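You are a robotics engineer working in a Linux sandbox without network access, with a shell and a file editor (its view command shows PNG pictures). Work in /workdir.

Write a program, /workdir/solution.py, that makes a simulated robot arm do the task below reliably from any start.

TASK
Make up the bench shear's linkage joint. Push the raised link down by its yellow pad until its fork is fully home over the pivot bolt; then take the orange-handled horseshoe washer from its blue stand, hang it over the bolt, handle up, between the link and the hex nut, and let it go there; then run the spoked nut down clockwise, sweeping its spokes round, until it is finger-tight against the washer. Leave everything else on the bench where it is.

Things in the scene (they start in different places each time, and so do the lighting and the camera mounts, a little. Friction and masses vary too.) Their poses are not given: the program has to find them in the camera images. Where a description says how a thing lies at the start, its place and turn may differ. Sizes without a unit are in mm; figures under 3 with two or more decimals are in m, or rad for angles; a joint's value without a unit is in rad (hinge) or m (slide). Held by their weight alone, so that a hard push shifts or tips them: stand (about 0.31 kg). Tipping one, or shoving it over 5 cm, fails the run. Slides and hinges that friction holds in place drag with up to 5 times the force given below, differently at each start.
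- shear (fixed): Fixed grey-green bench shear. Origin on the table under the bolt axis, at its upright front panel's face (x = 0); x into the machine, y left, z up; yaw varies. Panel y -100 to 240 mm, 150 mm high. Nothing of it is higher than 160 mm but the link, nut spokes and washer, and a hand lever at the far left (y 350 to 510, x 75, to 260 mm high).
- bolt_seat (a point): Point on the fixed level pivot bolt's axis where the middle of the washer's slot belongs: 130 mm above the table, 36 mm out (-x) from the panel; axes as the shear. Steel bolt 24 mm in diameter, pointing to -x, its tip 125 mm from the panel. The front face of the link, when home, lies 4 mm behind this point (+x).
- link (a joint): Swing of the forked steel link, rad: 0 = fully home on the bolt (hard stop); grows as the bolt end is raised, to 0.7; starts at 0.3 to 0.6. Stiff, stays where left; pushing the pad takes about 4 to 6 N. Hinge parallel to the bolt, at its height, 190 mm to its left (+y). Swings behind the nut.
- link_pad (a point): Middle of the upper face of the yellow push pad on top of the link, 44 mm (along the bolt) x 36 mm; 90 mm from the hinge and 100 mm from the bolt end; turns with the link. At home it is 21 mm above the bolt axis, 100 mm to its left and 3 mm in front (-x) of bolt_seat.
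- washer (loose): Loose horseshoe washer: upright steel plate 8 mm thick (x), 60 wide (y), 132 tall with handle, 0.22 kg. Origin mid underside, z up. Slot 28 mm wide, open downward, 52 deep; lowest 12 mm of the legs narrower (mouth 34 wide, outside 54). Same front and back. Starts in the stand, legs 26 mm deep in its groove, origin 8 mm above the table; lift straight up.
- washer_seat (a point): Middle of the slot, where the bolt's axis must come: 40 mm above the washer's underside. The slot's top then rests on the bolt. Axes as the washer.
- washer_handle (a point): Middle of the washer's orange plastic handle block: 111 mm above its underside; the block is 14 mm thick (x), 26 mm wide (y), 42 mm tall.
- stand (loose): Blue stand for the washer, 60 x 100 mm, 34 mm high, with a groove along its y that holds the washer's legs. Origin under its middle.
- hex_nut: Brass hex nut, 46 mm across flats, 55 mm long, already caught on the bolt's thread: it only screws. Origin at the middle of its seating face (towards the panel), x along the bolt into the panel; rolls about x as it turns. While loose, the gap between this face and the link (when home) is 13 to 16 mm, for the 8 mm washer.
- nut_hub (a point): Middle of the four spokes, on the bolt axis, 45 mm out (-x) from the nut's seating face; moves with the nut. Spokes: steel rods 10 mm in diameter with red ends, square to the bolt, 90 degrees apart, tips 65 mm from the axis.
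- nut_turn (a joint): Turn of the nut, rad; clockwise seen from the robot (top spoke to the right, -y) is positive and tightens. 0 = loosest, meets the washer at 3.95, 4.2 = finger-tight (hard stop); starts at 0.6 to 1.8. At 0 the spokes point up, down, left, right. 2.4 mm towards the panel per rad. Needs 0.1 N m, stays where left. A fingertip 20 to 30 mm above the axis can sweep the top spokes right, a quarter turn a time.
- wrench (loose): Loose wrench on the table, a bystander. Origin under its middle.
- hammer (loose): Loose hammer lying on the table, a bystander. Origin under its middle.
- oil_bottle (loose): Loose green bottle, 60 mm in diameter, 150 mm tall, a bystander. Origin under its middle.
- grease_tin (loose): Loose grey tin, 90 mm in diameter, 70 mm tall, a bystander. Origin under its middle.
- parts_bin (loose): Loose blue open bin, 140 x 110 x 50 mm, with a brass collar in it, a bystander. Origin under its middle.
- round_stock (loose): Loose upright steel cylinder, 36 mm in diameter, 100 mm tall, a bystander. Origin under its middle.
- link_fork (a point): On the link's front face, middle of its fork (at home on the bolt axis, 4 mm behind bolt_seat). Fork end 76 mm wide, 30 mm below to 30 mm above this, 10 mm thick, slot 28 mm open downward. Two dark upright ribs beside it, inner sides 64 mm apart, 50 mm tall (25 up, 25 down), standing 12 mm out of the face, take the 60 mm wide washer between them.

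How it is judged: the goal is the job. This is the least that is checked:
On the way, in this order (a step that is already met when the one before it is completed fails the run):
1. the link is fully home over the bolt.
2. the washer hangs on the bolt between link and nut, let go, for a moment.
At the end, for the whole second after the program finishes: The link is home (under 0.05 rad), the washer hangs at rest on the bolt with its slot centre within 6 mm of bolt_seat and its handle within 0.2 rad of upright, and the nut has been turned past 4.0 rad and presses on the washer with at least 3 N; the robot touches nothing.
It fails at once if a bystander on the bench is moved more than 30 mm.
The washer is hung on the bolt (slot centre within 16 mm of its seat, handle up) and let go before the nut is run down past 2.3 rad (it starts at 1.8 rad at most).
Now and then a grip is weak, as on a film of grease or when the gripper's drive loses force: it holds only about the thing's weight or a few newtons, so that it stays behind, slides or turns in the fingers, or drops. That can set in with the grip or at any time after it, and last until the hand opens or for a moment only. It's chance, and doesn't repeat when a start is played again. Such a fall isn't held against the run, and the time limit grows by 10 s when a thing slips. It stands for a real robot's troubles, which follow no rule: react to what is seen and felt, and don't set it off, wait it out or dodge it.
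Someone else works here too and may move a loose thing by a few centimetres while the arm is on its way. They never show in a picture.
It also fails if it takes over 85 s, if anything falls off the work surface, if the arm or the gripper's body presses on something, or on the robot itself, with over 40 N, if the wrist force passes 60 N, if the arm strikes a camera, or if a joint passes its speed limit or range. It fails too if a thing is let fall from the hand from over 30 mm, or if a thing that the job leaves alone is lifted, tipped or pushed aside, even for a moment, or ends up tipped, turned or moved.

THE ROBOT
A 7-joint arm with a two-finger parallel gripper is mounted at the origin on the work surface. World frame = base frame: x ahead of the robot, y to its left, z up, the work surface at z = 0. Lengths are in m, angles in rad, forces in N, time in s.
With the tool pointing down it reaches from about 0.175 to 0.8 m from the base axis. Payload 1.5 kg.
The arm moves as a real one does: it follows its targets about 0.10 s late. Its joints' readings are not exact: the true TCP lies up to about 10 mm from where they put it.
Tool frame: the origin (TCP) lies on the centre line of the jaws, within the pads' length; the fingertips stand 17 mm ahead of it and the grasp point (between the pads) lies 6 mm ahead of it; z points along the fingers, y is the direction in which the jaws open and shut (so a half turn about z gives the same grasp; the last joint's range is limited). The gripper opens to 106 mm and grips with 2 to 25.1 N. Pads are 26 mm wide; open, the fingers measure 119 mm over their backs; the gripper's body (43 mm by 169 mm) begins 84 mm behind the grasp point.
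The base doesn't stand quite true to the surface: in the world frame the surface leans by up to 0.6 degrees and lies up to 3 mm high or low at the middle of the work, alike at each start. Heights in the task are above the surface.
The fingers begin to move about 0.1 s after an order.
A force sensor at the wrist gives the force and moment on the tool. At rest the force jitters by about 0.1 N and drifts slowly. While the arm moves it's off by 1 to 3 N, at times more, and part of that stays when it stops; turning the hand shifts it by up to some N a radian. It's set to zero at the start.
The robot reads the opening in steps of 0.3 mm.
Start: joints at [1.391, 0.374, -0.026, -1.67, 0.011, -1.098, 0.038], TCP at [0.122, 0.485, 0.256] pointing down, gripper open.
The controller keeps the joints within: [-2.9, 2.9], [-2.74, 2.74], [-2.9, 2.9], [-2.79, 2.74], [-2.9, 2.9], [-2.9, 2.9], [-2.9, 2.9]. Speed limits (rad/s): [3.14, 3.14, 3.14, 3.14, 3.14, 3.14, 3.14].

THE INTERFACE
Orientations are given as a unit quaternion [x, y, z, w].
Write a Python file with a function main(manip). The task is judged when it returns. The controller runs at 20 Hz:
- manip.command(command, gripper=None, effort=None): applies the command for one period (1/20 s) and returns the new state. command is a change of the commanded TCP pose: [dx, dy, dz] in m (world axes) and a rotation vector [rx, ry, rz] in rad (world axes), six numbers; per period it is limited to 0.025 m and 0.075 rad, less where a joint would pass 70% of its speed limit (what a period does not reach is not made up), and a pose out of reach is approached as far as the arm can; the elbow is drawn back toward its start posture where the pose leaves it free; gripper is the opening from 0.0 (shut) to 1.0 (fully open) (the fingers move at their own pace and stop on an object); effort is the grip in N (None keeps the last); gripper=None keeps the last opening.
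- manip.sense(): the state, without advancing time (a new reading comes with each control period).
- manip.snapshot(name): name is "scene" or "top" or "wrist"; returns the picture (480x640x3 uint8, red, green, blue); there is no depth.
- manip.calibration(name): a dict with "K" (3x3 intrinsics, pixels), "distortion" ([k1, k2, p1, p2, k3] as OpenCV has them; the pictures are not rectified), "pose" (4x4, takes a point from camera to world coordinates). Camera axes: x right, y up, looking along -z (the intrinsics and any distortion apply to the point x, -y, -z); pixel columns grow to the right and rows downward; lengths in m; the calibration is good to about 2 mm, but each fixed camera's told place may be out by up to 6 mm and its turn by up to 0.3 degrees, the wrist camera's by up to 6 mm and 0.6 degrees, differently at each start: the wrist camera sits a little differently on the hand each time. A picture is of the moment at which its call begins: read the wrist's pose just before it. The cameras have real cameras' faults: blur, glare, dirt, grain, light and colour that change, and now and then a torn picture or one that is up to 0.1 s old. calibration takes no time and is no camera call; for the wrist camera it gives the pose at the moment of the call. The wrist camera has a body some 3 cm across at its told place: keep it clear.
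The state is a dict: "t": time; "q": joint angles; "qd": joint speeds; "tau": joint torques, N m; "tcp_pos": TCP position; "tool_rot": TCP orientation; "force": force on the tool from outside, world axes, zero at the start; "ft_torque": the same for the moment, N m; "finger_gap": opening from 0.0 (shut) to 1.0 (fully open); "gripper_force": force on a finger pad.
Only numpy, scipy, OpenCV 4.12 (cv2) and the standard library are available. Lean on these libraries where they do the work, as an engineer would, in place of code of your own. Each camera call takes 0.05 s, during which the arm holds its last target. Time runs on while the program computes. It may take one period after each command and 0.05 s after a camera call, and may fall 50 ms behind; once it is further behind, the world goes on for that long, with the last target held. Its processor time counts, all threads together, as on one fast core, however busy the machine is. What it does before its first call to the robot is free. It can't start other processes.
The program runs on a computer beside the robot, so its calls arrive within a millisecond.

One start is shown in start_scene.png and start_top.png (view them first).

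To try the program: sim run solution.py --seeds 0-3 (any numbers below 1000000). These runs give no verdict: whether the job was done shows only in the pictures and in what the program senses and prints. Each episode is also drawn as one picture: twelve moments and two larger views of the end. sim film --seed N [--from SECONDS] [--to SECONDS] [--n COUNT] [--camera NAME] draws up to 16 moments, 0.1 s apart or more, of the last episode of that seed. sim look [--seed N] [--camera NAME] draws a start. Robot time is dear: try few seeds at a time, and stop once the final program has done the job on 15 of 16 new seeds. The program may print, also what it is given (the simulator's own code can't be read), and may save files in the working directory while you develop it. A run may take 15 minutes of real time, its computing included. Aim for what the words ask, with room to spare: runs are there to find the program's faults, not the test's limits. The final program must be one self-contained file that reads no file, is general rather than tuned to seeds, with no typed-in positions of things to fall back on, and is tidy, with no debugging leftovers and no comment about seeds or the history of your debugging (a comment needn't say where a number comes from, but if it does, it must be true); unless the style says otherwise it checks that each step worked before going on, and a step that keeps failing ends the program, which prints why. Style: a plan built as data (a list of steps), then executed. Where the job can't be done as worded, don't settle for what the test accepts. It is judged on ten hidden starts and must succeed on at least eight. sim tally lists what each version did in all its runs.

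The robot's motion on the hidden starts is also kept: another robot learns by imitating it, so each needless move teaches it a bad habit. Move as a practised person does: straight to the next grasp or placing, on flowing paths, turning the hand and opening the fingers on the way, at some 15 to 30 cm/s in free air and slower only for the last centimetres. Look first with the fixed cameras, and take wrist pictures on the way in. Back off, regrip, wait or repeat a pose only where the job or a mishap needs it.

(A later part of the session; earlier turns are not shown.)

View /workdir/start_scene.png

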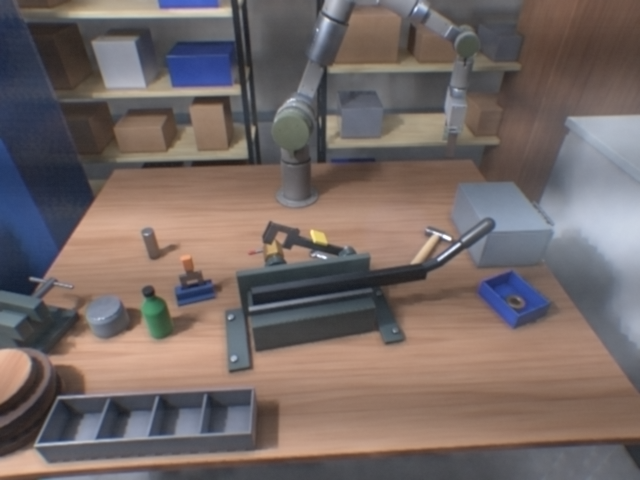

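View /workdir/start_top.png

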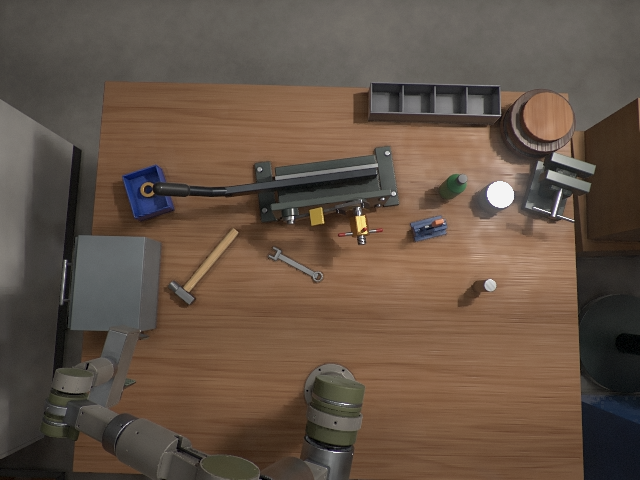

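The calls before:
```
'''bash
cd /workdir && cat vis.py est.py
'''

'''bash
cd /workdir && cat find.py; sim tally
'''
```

```text
import copy
import itertools
from collections import Counter, deque
from functools import cached_property, partial
from typing import Callable, NamedTuple

import cv2
import numpy as np
from scipy.spatial import ConvexHull
from scipy.spatial.transform import Rotation

MM = 0.001
DT = 0.05
UP = np.array([0.0, 0.0, 1.0])
AXIS = 130 * MM
HANDLE = 111 * MM * UP


# ---------------------------------------------------------------- frames

def frame(shift=(0, 0, 0), rotvec=(0, 0, 0)):
    T = np.eye(4)
    T[:3, :3] = cv2.Rodrigues(np.array(rotvec, float))[0]
    T[:3, 3] = shift
    return T


def yawed(x, y, z, yaw):
    return frame((x, y, z), (0, 0, yaw))


def carry(T, points):
    return np.asarray(points) @ T[:3, :3].T + T[:3, 3]


def rotvec_of(R):
    return Rotation.from_matrix(R[:3, :3]).as_rotvec()


def tool_frame(state):
    return frame(state["tcp_pos"], Rotation.from_quat(state["tool_rot"]).as_rotvec())


def wrapped(angle, period=2 * np.pi):
    return (angle + period / 2) % period - period / 2


def unit(v):
    return v / (np.linalg.norm(v, axis=-1, keepdims=True) + 1e-12)


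# ---------------------------------------------------------------- shapes (mm)

def box(xs, ys, zs):
    return np.array(list(itertools.product(xs, ys, zs)), float)


def bevelled(xs, ys, zs, bevel):
    corners = box(xs, ys, zs)
    inward = bevel * np.sign(corners.mean(0) - corners)
    return np.vstack([corners + inward * (1 - axis) for axis in np.eye(3)])


def rod(xs, radius, sides=12, y=0, z=0, phase=0.0):
    """Prism along x."""
    angles = phase + np.arange(sides) * 2 * np.pi / sides
    return np.array([(x, y + radius * np.sin(a), z + radius * np.cos(a)) for x in xs for a in angles])


def spoke(quarter, rings):
    """Rod square to the nut's axis, given as (distance from the axis, radius) rings."""
    angles = np.arange(8) * np.pi / 4
    points = [(-45 + r * np.cos(a), r * np.sin(a), d) for d, r in rings for a in angles]
    return carry(frame(rotvec=(quarter * np.pi / 2, 0, 0)), points)


class Shape:
    """A rigid body made of convex parts: points on its edges, and its faces for hiding tests.

    The 'blank' parts only hide what is behind them.
    """

    def __init__(self, parts, blank=(), step=5.0, creases=True):
        hulls = [ConvexHull(p) for p in [*parts, *blank]]
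        planes = [np.unique(h.equations.round(5), axis=0) for h in hulls]
        rows = []
        for i, hull in enumerate(hulls[:len(parts)]):
            for f, neighbours in enumerate(hull.neighbors):
                for g in neighbours[neighbours > f]:
                    n1, n2 = hull.equations[[f, g], :3]
                    if n1 @ n2 > 0.9999:
                        continue
                    a, b = hull.points[np.intersect1d(hull.simplices[f], hull.simplices[g])]
                    length = np.linalg.norm(b - a)
                    count = max(1, round(length / step))
                    for p in a + np.outer((np.arange(count) + 0.5) / count, b - a):
                        if all((q[:, :3] @ p + q[:, 3]).max() > 0.2 for j, q in enumerate(planes) if j != i):
                            rows.append([*p * MM, *(b - a) / length, *n1, *n2, min(1, length / count / step)])
        rows = np.array(rows).reshape(-1, 13)
        self.points, self.tangents, self.n1, self.n2 = np.split(rows[:, :12], 4, axis=1)
        self.weights = rows[:, 12]
        self.sharp = creases & ((self.n1 * self.n2).sum(1) < 0.6)
        corners = np.vstack([*parts, *blank]) * MM
        self.centre = (corners.min(0) + corners.max(0)) / 2
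        self.radius = np.linalg.norm(corners - self.centre, axis=1).max()
        self.planes = (np.vstack(planes) * [1, 1, 1, MM]).astype(np.float32)
        self.starts = np.cumsum([0] + [len(p) for p in planes[:-1]])

    def facing(self, eye):
        """Indices of the points on outlines and on creases turned to the eye."""
        sight = eye - self.points
        a, b = (sight * self.n1).sum(1) > 0, (sight * self.n2).sum(1) > 0
        return np.flatnonzero((a != b) | (a & b & self.sharp))

    def clearance(self, points):
        """Lower bound of the least distance from the points to the body."""
        return np.maximum.reduceat(points @ self.planes[:, :3].T + self.planes[:, 3], self.starts, axis=1).min()

    def hides(self, eye, points):
        sight = unit(points - eye)
        near = np.sum((self.centre - eye) ** 2) - (sight @ (self.centre - eye)) ** 2 < self.radius ** 2
        rays = (points - eye - 1.5 * MM * sight)[near].astype(np.float32)
        rate = rays @ self.planes[:, :3].T + np.float32(1e-12)
        t = -(self.planes[:, :3] @ eye + self.planes[:, 3] + 0.1 * MM).astype(np.float32) / rate
        enter = np.maximum.reduceat(t * (rate < 0), self.starts, axis=1)
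        leave = np.minimum.reduceat(np.where(rate > 0, t, 1), self.starts, axis=1)
        near[near] = (np.maximum(enter, 0) < np.minimum(leave, 1)).any(1)
        return near


def finger(side):
    blade = np.vstack([box((-13, 13), (3.2, 6.3), (18,)), box((-13, 13), (3.2, 9.9), (-65,))])
    parts = [box((-12, 12), (0.3, 3.2), (-33, 17)), blade]
    carriage = box((-22, 22), (0, 28), (-95, -72))
    return Shape([p * [1, side, 1] for p in parts], [carriage * [1, side, 1]], step=2, creases=False)


HANDLE_BLOCK = bevelled((-7, 7), (-13, 13), (90, 132), 1.3)
SHAPES = {
    "shear": Shape([box((0, 18), (-100, 240), (0, 150)),
                    box((-4, 183), (-145, -95), (0, 10)), box((-4, 183), (235, 285), (0, 10)),
                    rod((-125, -22), 12, z=130),
                    rod((-22, 0), 30, 16, z=130), rod((-22, 0), 24, 16, y=190, z=130)],
                   [box((18, 150), (-80, 220), (0, 70)), box((66, 84), (-60, 350), (70, 150))], step=6),
    "link": Shape([box((-61, -17), (-108, -72), (13, 21)),
                   box((-32, -22), (-152, 0), (-12, 12)), rod((-32, -22), 22, 16),
                   box((-32, -22), (-228, -152), (-30, 30)),
                   box((-44, -32), (-228, -222), (-25, 25)),
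                   box((-44, -32), (-158, -152), (-25, 25))], step=4),
    "nut": Shape([rod((-55, 0), 26.56, 6)]
                 + [spoke(k, [(20, 5), (60, 5), (64, 3)]) for k in range(4)], step=4),
    "stand": Shape([box((-30, 30), (-50, 50), (0, 8)),
                    box((-15, -5), (-50, 50), (8, 34)), box((5, 15), (-50, 50), (8, 34)),
                    box((-5, 5), (-50, -32), (8, 34)), box((-5, 5), (32, 50), (8, 34))]),
    "washer": Shape([HANDLE_BLOCK,
                     box((-4, 4), (-30, 30), (52, 75)),
                     box((-4, 4), (-30, -14), (12, 52)), box((-4, 4), (14, 30), (12, 52)),
                     box((-4, 4), (-27, -17), (0, 12)), box((-4, 4), (17, 27), (0, 12))],
                    [box((-4, 4), (-10, 10), (75, 90))], step=3),
    "finger_a": finger(1),
    "finger_b": finger(-1),
}


# ---------------------------------------------------------------- pictures

LOGARITHM = np.log(np.arange(256, dtype=np.float32) + 25)
OPPONENT = np.array([[0.25, 0.3, 0.2], [2.0, -2.0, 0.0], [0.0, 1.3, -1.3]])  # light, red-green, green-blue


class View:
    """One picture with its camera; 'eye' takes camera (z ahead, y down) to world coordinates."""

    def __init__(self, name, image, calibration, state, twist=np.zeros(6)):
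        self.name, self.rgb, self.time = name, image, state["t"]
        self.K, self.distortion = np.array(calibration["K"]), np.array(calibration["distortion"])
        self.eye = np.array(calibration["pose"]) @ np.diag([1.0, -1, -1, 1])
        self.tool, self.gap, self.twist = tool_frame(state), state["finger_gap"] * 106 * MM, twist
        self.tones = cv2.GaussianBlur(cv2.transform(cv2.LUT(image, LOGARITHM), OPPONENT), (5, 5), 0.9)
        grain = self.tones[2::8, ::8] - self.tones[:-2:8, ::8]
        self.faint = 0.03 + 2 * float(np.median(np.linalg.norm(grain, axis=2)))

    def pixels(self, points):
        """Projects points given in camera coordinates."""
        k1, k2, p1, p2, k3 = self.distortion
        depth = np.maximum(points[..., 2], 0.01)
        x, y = np.clip(points[..., 0] / depth, -1.3, 1.3), np.clip(points[..., 1] / depth, -1.3, 1.3)
        r2 = x * x + y * y
        k = 1 + r2 * (k1 + r2 * (k2 + r2 * k3))
        u = x * k + 2 * p1 * x * y + p2 * (r2 + 2 * x * x)
        v = y * k + 2 * p2 * x * y + p1 * (r2 + 2 * y * y)
        return np.stack([self.K[0, 0] * u + self.K[0, 2], self.K[1, 1] * v + self.K[1, 2]], -1)

    @cached_property
    def hues(self):
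        """Red-green and green-blue contrast of each pixel, free of brightness."""
        rgb = cv2.GaussianBlur(self.rgb, (3, 3), 0).astype(np.float32)
        mixed = cv2.transform(rgb, np.array([[1.0, -1, 0], [0, 1, -1], [1, 1, 1]]))
        return mixed[..., :2] / (mixed[..., 2:] + 30)

    @cached_property
    def orange(self):
        """How orange each pixel is, in a measure that holds up in both shade and glare."""
        rgb = cv2.GaussianBlur(self.rgb, (3, 3), 0).astype(np.float32)
        mixed = cv2.transform(rgb, np.array([[1.0, -0.6, -0.4], [1, 1, 1]]))
        return mixed[..., 0] / np.sqrt(mixed[..., 1] + 30)

    @cached_property
    def edge_maps(self):
        """Half-size maps of edge strength (0..1) for eight edge directions."""
        half = cv2.pyrDown(self.tones)
        gx, gy = cv2.Sobel(half, cv2.CV_32F, 1, 0), cv2.Sobel(half, cv2.CV_32F, 0, 1)
        xx, yy, xy = (cv2.transform(a * b, np.ones((1, 3))) for a, b in ((gx, gx), (gy, gy), (gx, gy)))
        total = xx + yy + (5 * self.faint) ** 2
        c, s = (xx - yy) / total, 2 * xy / total
        return np.array([np.maximum(cv2.addWeighted(c, np.cos(a), s, np.sin(a), 0), 0) ** 2
                         for a in np.arange(8) * np.pi / 4])

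    def on_level(self, eye, pixels, z):
        """Where the rays through the pixels meet the level plane at height z."""
        flat = cv2.undistortPoints(np.array(pixels, float).reshape(-1, 1, 2), self.K, self.distortion)[:, 0]
        rays = np.c_[flat, np.ones(len(flat))] @ eye[:3, :3].T
        return eye[:3, 3] + rays * ((z - eye[2, 3]) / rays[:, 2:])


def sample(image, pixels):
    return cv2.remap(image, pixels.astype(np.float32), None, cv2.INTER_LINEAR, borderMode=cv2.BORDER_REPLICATE)


def inside(pixels, margin=4):
    return ((pixels > margin) & (pixels < np.array([639, 479]) - margin)).all(-1)


class Edges:
    """The edge points of the given bodies that a view should show."""

    def __init__(self, view, poses, bodies):
        self.view, self.bodies = view, bodies
        back = {name: np.linalg.inv(T) for name, T in poses.items()}
        pixels, normals, weights = [], [], []
        picks = [SHAPES[name].facing(back[name][:3, 3]) for name in bodies]
        picks = [i[inside(view.pixels(carry(poses[name], SHAPES[name].points[i])))] for name, i in zip(bodies, picks)]
        seen = np.vstack([carry(poses[name], SHAPES[name].points[i]) for name, i in zip(bodies, picks)])
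        clear = np.ones(len(seen), bool)
        for name, T in back.items():
            if clear.any():
                clear[clear] = ~SHAPES[name].hides(T[:3, 3], carry(T, seen[clear]))
        for name, i, keep in zip(bodies, picks, np.split(clear, np.cumsum([len(i) for i in picks]))):
            shape, i = SHAPES[name], i[keep]
            here = view.pixels(carry(poses[name], shape.points[i]))
            along = view.pixels(carry(poses[name], shape.points[i] + MM * shape.tangents[i])) - here
            scale = view.K[0, 0] * MM / carry(poses[name], shape.points[i])[:, 2]
            pixels.append(here)
            normals.append(unit(along)[:, ::-1] * [1, -1])
            weights.append(shape.weights[i] * np.minimum(1, 1.5 * np.linalg.norm(along, axis=1) / scale))
        self.pixels, self.normals, self.weights = np.vstack(pixels), np.vstack(normals), np.concatenate(weights)
        self.seen = seen[clear]
        self.turns = np.round(np.arctan2(self.normals[:, 1], self.normals[:, 0]) / (np.pi / 8)).astype(int) % 8
        self.owner = np.repeat(bodies, [len(p) for p in pixels])

    def jacobian(self, rates):
        """Pixels along the normal per unit of each unknown, from the bodies' twists in the camera's frame."""
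        p, n = self.seen, self.normals * self.view.K[0, 0]
        pull = np.c_[n, -(n * p[:, :2]).sum(1) / p[:, 2]] / p[:, 2:]
        wrench = np.c_[pull, np.cross(p, pull)]
        return np.vstack([wrench[self.owner == name] @ rates[name] for name in self.bodies])

    def profiles(self, reach):
        """Strength (0..1) and place of the picture's edges along each point's normal, out to +-reach pixels."""
        steps = np.arange(-reach - 2, reach + 3)
        line = self.pixels[:, None] + steps[:, None] * self.normals[:, None]
        side = 1.5 * (self.normals[:, ::-1] * [1, -1])[:, None]
        colour = sum(sample(self.view.tones, line + k * side) for k in (-1, 0, 1)) / 3
        slope = np.linalg.norm(colour[:, 2:] - colour[:, :-2], axis=2)
        a, b, c = slope[:, :-2], slope[:, 1:-1], slope[:, 2:]
        peak = (b >= a) & (b > c)
        place = steps[2:-2] + np.where(peak, 0.5 * (a - c) / np.minimum(a - 2 * b + c, -1e-9), 0)
        return peak * b * b / (b * b + self.view.faint ** 2), place

    def best_shift(self, reach):
        """The shift in the picture, within +-reach pixels, that puts most points on like-turned edges."""
        r = reach // 2
        maps = np.pad(self.view.edge_maps, ((0, 0), (r, r), (r, r)))
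        score = np.zeros((2 * r + 1, 2 * r + 1), np.float32)
        for (u, v), turn, weight in zip(np.round(self.pixels / 2).astype(int), self.turns, self.weights):
            score += weight * maps[turn, v:v + 2 * r + 1, u:u + 2 * r + 1]
        return 2.0 * (np.array(cv2.minMaxLoc(cv2.GaussianBlur(score, (0, 0), 0.6))[3]) - r)
from vis import *
#--
# ---------------------------------------------------------------- estimation

SHEAR, LEAN, LINK, NUT = slice(0, 4), slice(4, 6), 6, 7
MOUNT, STAND, WASHER = slice(8, 14), slice(14, 18), slice(18, 24)
WOBBLE, AGE = slice(24, 30), 30
MACHINE, FINGERS = ["shear", "link", "nut"], ["finger_a", "finger_b"]
SEATED = 90 * MM  # height of the washer's underside when it hangs on the bolt
NUT_TOUCH, NUT_TIGHT, NUT_LEAD = 3.95, 4.2, 2.4 * MM


def nut_face(turn):
    return -40 * MM - NUT_LEAD * (NUT_TOUCH - turn)


def gap_middle(turn):
    """Halfway between the nut's seating face and the link's front face."""
    return (nut_face(turn) - 32 * MM) / 2


def nut_frame(turn):
    return frame((nut_face(turn), 0, AXIS), (turn, 0, 0))


def link_frame(swing):
    return frame((0, 190 * MM, AXIS), (-swing, 0, 0))


class Fit(NamedTuple):
    x: np.ndarray
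    P: np.ndarray
    found: dict  # for each body, the share of its edges that the picture shows


class World:
    """Kalman filter over the things' poses and the wrist camera's mount, fed by edge fits.

    Poses are kept in the frame of the arm's own readings, so that they can be reached as they are.
    The washer's pose is a correction to 'washer_base' in the frame of whatever holds it.
    WOBBLE and AGE (a camera's misplacement, a picture's delay) are new unknowns in each picture.
    """

    def __init__(self):
        self.x, self.P = np.zeros(31), np.eye(31) * 1e-10
        self.reset(MOUNT, 0, [4 * MM] * 3 + [0.006] * 3)
        self.reset(LEAN, 0, 0.009)
        self.washer_in_stand()
        self.last_hand = None

    def reset(self, part, value, sigma):
        i = np.atleast_1d(np.arange(31)[part])
        self.x[i] = value
        self.P[i, :] = self.P[:, i] = 0
        self.P[i, i] = np.square(sigma)

    def loosen(self, part, sigma):
        i = np.atleast_1d(np.arange(31)[part])
        self.P[i, i] += np.square(sigma)

    def give_washer(self, holder, pose, sigma):
        """Pose in the holder's frame; sigma along and about the washer's axes at its handle."""
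        self.holder, self.washer_base = holder, pose
        self.reset(WASHER, 0, sigma)

    def washer_in_stand(self):
        self.give_washer("stand", frame((0, 0, 8 * MM)), [1.5 * MM, 1.5 * MM, 0.2 * MM, 0.002, 0.015, 0.015])

    def washer_on_bolt(self, x):
        self.give_washer("shear", frame((x, 0, SEATED)), [2 * MM, 3 * MM, 0.5 * MM, 0.04, 0.02, 0.02])

    def on_table(self, place, x=None):
        """Pose of a thing at (x, y, z, yaw), leaning as the table does."""
        lean = (self.x if x is None else x)[LEAN]
        return frame(place[:3], (*lean, 0)) @ yawed(0, 0, 0, place[3])

    def shear(self):
        return self.on_table(self.x[SHEAR])

    def stand(self):
        return self.on_table(self.x[STAND])

    def washer(self, x=None):
        """The washer's pose in its holder's frame."""
        nudge = (self.x if x is None else x)[WASHER]
        T = frame(nudge[:3] + HANDLE, nudge[3:])
        T[:3, 3] -= T[:3, :3] @ HANDLE
        return self.washer_base @ T

    def eye(self, view, x=None):
        x = self.x if x is None else x
        return view.eye @ frame(x[8:11], x[11:14]) if view.name == "wrist" else view.eye

    def poses(self, view, x=None):
        """Every body's pose in the camera's frame."""
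        x = self.x if x is None else x
        camera = np.linalg.inv(self.eye(view, x))
        wobble = x[WOBBLE] + x[AGE] * view.twist
        shift = frame(wobble[:3] + view.tool[:3, 3], wobble[3:])
        shift[:3, 3] -= shift[:3, :3] @ view.tool[:3, 3]
        world = camera @ shift
        tool = (camera if view.name == "wrist" else world) @ view.tool
        shear = world @ self.on_table(x[SHEAR], x)
        poses = {"shear": shear,
                 "link": shear @ link_frame(x[LINK]),
                 "nut": shear @ nut_frame(x[NUT]),
                 "stand": world @ self.on_table(x[STAND], x),
                 "finger_a": tool @ frame((0, view.gap / 2, 0)),
                 "finger_b": tool @ frame((0, -view.gap / 2, 0))}
        poses["washer"] = {**poses, "tool": tool, "table": world}[self.holder] @ self.washer(x)
        return poses

    def begin(self, view):
        """Opens the unknowns of a new picture; the arm's reading error drifts as the hand travels."""
        self.reset(AGE, 0, 0.03)
        if view.name != "wrist":
            self.reset(WOBBLE, 0, [7 * MM] * 3 + [0.008] * 3)
            return
        self.reset(WOBBLE, 0, [0.3 * MM] * 3 + [0.001] * 3)
        if self.last_hand is not None:
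            step = np.linalg.inv(self.last_hand) @ view.tool
            travel = np.linalg.norm(step[:3, 3]) + 0.1 * np.linalg.norm(rotvec_of(step))
            self.loosen(SHEAR, 0.01 * travel)
            self.loosen(STAND, 0.01 * travel)
            self.loosen(LEAN, 0.01 * travel)
        self.last_hand = view.tool

    def rates(self, view, bodies):
        """Each body's twist in the camera's frame per unit of each unknown."""
        back = {name: np.linalg.inv(T) for name, T in self.poses(view).items()}
        rates = {name: np.zeros((6, 31)) for name in bodies}
        for i in range(31):
            poses = self.poses(view, self.x + 1e-6 * (np.arange(31) == i))
            for name in bodies:
                rates[name][:, i] = (poses[name] @ back[name])[(0, 1, 2, 2, 0, 1), (3, 3, 3, 1, 2, 0)] / 1e-6
        return rates

    def linearise(self, view, rates, x):
        edges = Edges(view, self.poses(view, x), list(rates))
        return edges, edges.jacobian(rates)

    def solve(self, x, J, offsets, weights):
        """Step from x that best explains the edge offsets, and the covariance that goes with it."""
        prior = np.linalg.inv(self.P)
        P = np.linalg.inv(prior + J.T @ (J * weights[:, None]))
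        return P @ (J.T @ (weights * offsets) + prior @ (self.x - x)), P

    def fit(self, view, bodies, search=True):
        """Fits the bodies to the picture's edges, first searching as far as they may be from where expected."""
        x, rates = self.x.copy(), self.rates(view, bodies)
        nothing = Fit(x, self.P, dict.fromkeys(bodies, 0.0))
        edges, J = self.linearise(view, rates, x)
        if len(J) < 10:
            return nothing
        reach = round(min(50, 3 * np.sqrt(np.quantile(((J @ self.P) * J).sum(1), 0.8))))
        if search and reach > 5:
            x = x + self.solve(x, J, edges.normals @ edges.best_shift(reach), edges.weights * 0.05)[0]
            edges, J = self.linearise(view, rates, x)
        for widths in ((4, 2.5, 1.5), (1.5, 1, 0.8)):
            if widths[0] < 4:
                edges, J = self.linearise(view, rates, x)
            if len(J) < 10:
                return nothing
            strength, place = edges.profiles(round(2.2 * widths[0]))
            step, rows = np.zeros(31), np.arange(len(J))
            for width in np.repeat(widths, 2):
                match = strength * np.exp(-0.5 * ((place - (J @ step)[:, None]) / width) ** 2)
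                best = match.argmax(1)
                found = match[rows, best] * edges.weights
                step, P = self.solve(x, J, place[rows, best], 0.12 * found)
            x = x + step
        own = {name: edges.owner == name for name in bodies}
        return Fit(x, (P + P.T) / 2, {name: found[i].sum() / (edges.weights[i].sum() + 3) for name, i in own.items()})

    def accept(self, fit, least, mean=0.0):
        """Takes over a fit if it found at least this share of each body's edges, and 'mean' over all."""
        shares = list(fit.found.values())
        good = min(shares) >= least and np.mean(shares) >= mean
        if good:
            self.x, self.P = fit.x, fit.P
        return good
```

```text
from est import *
#--
# ---------------------------------------------------------------- coarse search by colour

def shear_candidates(view, count=4):
    """Likeliest (x, y, yaw) of the shear: a plan of its colours matched over the arm's reach."""
    cell, half = 8 * MM, 30
    x, y = np.meshgrid(np.arange(-0.1, 1.05, cell), np.arange(-0.9, 0.9, cell), indexing="ij")
    level = np.stack([x, y, np.full_like(x, AXIS)], -1)
    plan = sample(cv2.GaussianBlur(view.hues, (0, 0), 1), view.pixels(carry(np.linalg.inv(view.eye), level)))
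    plan = np.maximum(plan, -0.03)
    wood, paint, yellow = (0.13, 0.09), (-0.02, 0.02), (0.08, 0.25)
    patches = [((-25, 130), (-110, 245), paint), ((-61, -17), (100, 136), yellow), ((-102, -47), (-24, 24), yellow)]
    middle = np.array([20.0, 65.0])
    grid = np.stack(np.meshgrid(*[np.arange(-half, half + 1) * cell / MM] * 2, indexing="ij"), -1)
    found = []
    for yaw in np.radians(np.arange(-64, 65, 4)):
        R = yawed(0, 0, 0, yaw)[:2, :2]
        u, v = np.moveaxis(grid @ R + middle, -1, 0)
        template = np.zeros(grid.shape, np.float32)
        area = (np.abs(u - middle[0]) < 160) & (np.abs(v - middle[1]) < 225)
        for (x0, x1), (y0, y1), colour in patches:
            patch = (u > x0) & (u < x1) & (v > y0) & (v < y1)
            template[patch] = np.subtract(colour, wood) * (1 if colour is paint else 3)
        template[area] -= template[area].mean(0)
        _, score, _, (j, i) = cv2.minMaxLoc(cv2.matchTemplate(plan, template * area[..., None], cv2.TM_CCORR))
        found.append((score, *(level[i + half, j + half, :2] - R @ middle * MM), yaw))
    return [f[1:] for f in sorted(found, reverse=True)[:count]]


def likeliest(view, colour_map, values, points_at):
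    """The value for which points_at(value), in the camera's frame, lie most on the colour."""
    pixels = view.pixels(np.array([points_at(value) for value in values]))
    return values[(sample(colour_map, pixels) * inside(pixels)).sum(1).argmax()]


def guess_swing(view, shear):
    """The link's swing, from where its yellow pad shows."""
    pad = box((-54, -39, -24), (-103, -90, -77), (21,)) * MM
    return likeliest(view, view.hues[..., 1].copy(), np.arange(0.25, 0.66, 0.02),
                     lambda swing: carry(shear @ link_frame(swing), pad))


def guess_turn(view, shear, least):
    """The nut's turn, within a quarter turn above 'least', from where its red spoke ends show."""
    ends = np.vstack([spoke(k, [(47, 1), (54, 1), (61, 1)]) for k in range(4)]) * MM
    return likeliest(view, np.maximum(view.hues[..., 0] - view.hues[..., 1], 0),
                     least + np.arange(0, np.pi / 2, 0.03), lambda turn: carry(shear @ nut_frame(turn), ends))


def handle_shows(view, washer, edge_share):
    """Whether the handle is where a pose in the camera's frame puts it.

    It must be more orange than the table and its surroundings; where glare takes that away, the edges decide.
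    """
    outline = cv2.convexHull(np.round(view.pixels(carry(washer, HANDLE_BLOCK * MM))).astype(np.int32))
    within = cv2.fillConvexPoly(np.zeros(view.orange.shape, np.uint8), outline, 1)
    around = cv2.dilate(within, np.ones((19, 19), np.uint8)) > within
    if cv2.countNonZero(within) < 10:
        return False
    orange, wood = np.quantile(view.orange[within > 0], 0.7), np.quantile(view.orange[::8, ::8], 0.8)
    if orange > max(1.2 * np.quantile(view.orange[around], 0.7), 0.95 * wood):
        return True
    clipped = np.median(view.rgb[..., 0][within > 0]) > 245
    return orange > 0.45 * wood and edge_share > (0.33 if clipped else 0.5)


def handle_ends(view, washers):
    """How sharply the orange stops at the upper and lower end of the handle's outline, for each pose."""
    outlines = view.pixels(np.array([carry(washer, HANDLE_BLOCK * MM) for washer in washers]))
    columns = outlines[..., 0].mean(1)[:, None] + np.arange(-8, 9)

    def row(v):
        return sample(view.orange, np.stack(np.broadcast_arrays(columns, v[:, None]), -1)).mean(1)

    upper, lower = outlines[..., 1].min(1), outlines[..., 1].max(1)
    steps = [np.maximum(row(upper + 3) - row(upper - 3), 0), np.maximum(row(lower - 3) - row(lower + 3), 0)]
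    return np.sqrt(steps).sum(0)


def blobs(mask, least):
    mask = cv2.morphologyEx(mask.astype(np.uint8), cv2.MORPH_CLOSE, np.ones((5, 5), np.uint8))
    outlines = cv2.findContours(mask, cv2.RETR_EXTERNAL, cv2.CHAIN_APPROX_SIMPLE)[0]
    return [c[:, 0] for c in outlines if cv2.contourArea(c) >= least]


def stand_candidates(view, eye, facing):
    """(x, y, yaw) of the bluish patches with the stand's footprint, best first; yaw as near 'facing' as can be."""
    warmth = cv2.transform(view.hues, np.ones((1, 2)))
    found = []
    for threshold in np.arange(-0.08, 0.13, 0.025):
        for outline in blobs(warmth < threshold, 150):
            ground = view.on_level(eye, outline, 15 * MM)[:, :2]
            centre, (a, b), angle = cv2.minAreaRect((ground / MM).astype(np.float32))
            misfit = np.hypot(min(a, b) - 60, max(a, b) - 104)
            if misfit < 25 and np.hypot(*centre) < 850:
                yaw = facing + wrapped(np.radians(angle + 90 * (a > b)) - facing, np.pi)
                found.append((misfit, *np.multiply(centre, MM), yaw))
    places = [f[1:] for f in sorted(found)]
    return [p for i, p in enumerate(places) if all(np.linalg.norm(np.subtract(p, q)[:2]) > 4 * MM for q in places[:i])]


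def fallen_candidates(view, eye, table, near):
    """Poses of a washer lying flat or propped up, for each patch near a point that looks like its handle."""
    poses, wood = [], np.quantile(view.orange[::8, ::8], 0.75)
    for outline in [c for level in (1.2, 1.5) for c in blobs(view.orange > level * wood, 40)]:
        for height, pitch in ((7, 0.03), (40, 0.3), (8, -0.35), (41, 0)):
            top = view.on_level(eye, outline, table + (height + 5) * MM)[:, :2]
            centre, (a, b), angle = cv2.minAreaRect((top / MM).astype(np.float32))
            centre = np.multiply(centre, MM)
            if 17 < min(a, b) < 38 and 31 < max(a, b) < 56 and np.linalg.norm(centre - near[:2]) < 0.3:
                for yaw in np.radians(angle + 90 * (b > a) + np.array([0, 180])):
                    poses.append(yawed(*centre, table + height * MM, yaw)
                                 @ frame(rotvec=(0, np.pi / 2 - pitch, 0)) @ frame(-HANDLE))
    return poses
versions 1-5: 11 runs
version 6, run_8.py: 1 runs, on seeds 8; peak wrist force 22 N, highest fall 7 mm, largest shift of a thing to be left alone 2 mm
version 7, run_9.py: 1 runs, on seeds 9; peak wrist force 18 N, highest fall 0 mm, largest shift of a thing to be left alone 1 mm
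version 8, run_10.py: 1 runs, on seeds 10; peak wrist force 20 N, highest fall 0 mm, largest shift of a thing to be left alone 1 mm
version 9, run_11.py: 1 runs, on seeds 11; peak wrist force 17 N, highest fall 141 mm, largest shift of a thing to be left alone 1 mm
version 10, run_11.py: 1 runs, on seeds 11; peak wrist force 21 N, highest fall 154 mm, largest shift of a thing to be left alone 1 mm
version 11, run_9.py: 1 runs, on seeds 9; peak wrist force 18 N, highest fall 0 mm, largest shift of a thing to be left alone 1 mm
version 12, run_11.py: 1 runs, on seeds 11; peak wrist force 27 N, highest fall 154 mm, largest shift of a thing to be left alone 1 mm
version 13, run_0.py: 1 runs, on seeds 0; peak wrist force 21 N, highest fall 0 mm, largest shift of a thing to be left alone 0 mm
version 14, run_2.py: 1 runs, on seeds 2; peak wrist force 19 N, highest fall 128 mm, largest shift of a thing to be left alone 0 mm
version 15, run_0.py: 1 runs, on seeds 0; peak wrist force 21 N, highest fall 0 mm, largest shift of a thing to be left alone 1 mm
version 16, run_11.py: 1 runs, on seeds 11; peak wrist force 22 N, highest fall 168 mm, largest shift of a thing to be left alone 1 mm
version 17, run_23.py: 1 runs, on seeds 23; peak wrist force 21 N, highest fall 70 mm, largest shift of a thing to be left alone 0 mm
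The program as it stands hasn't run.
```

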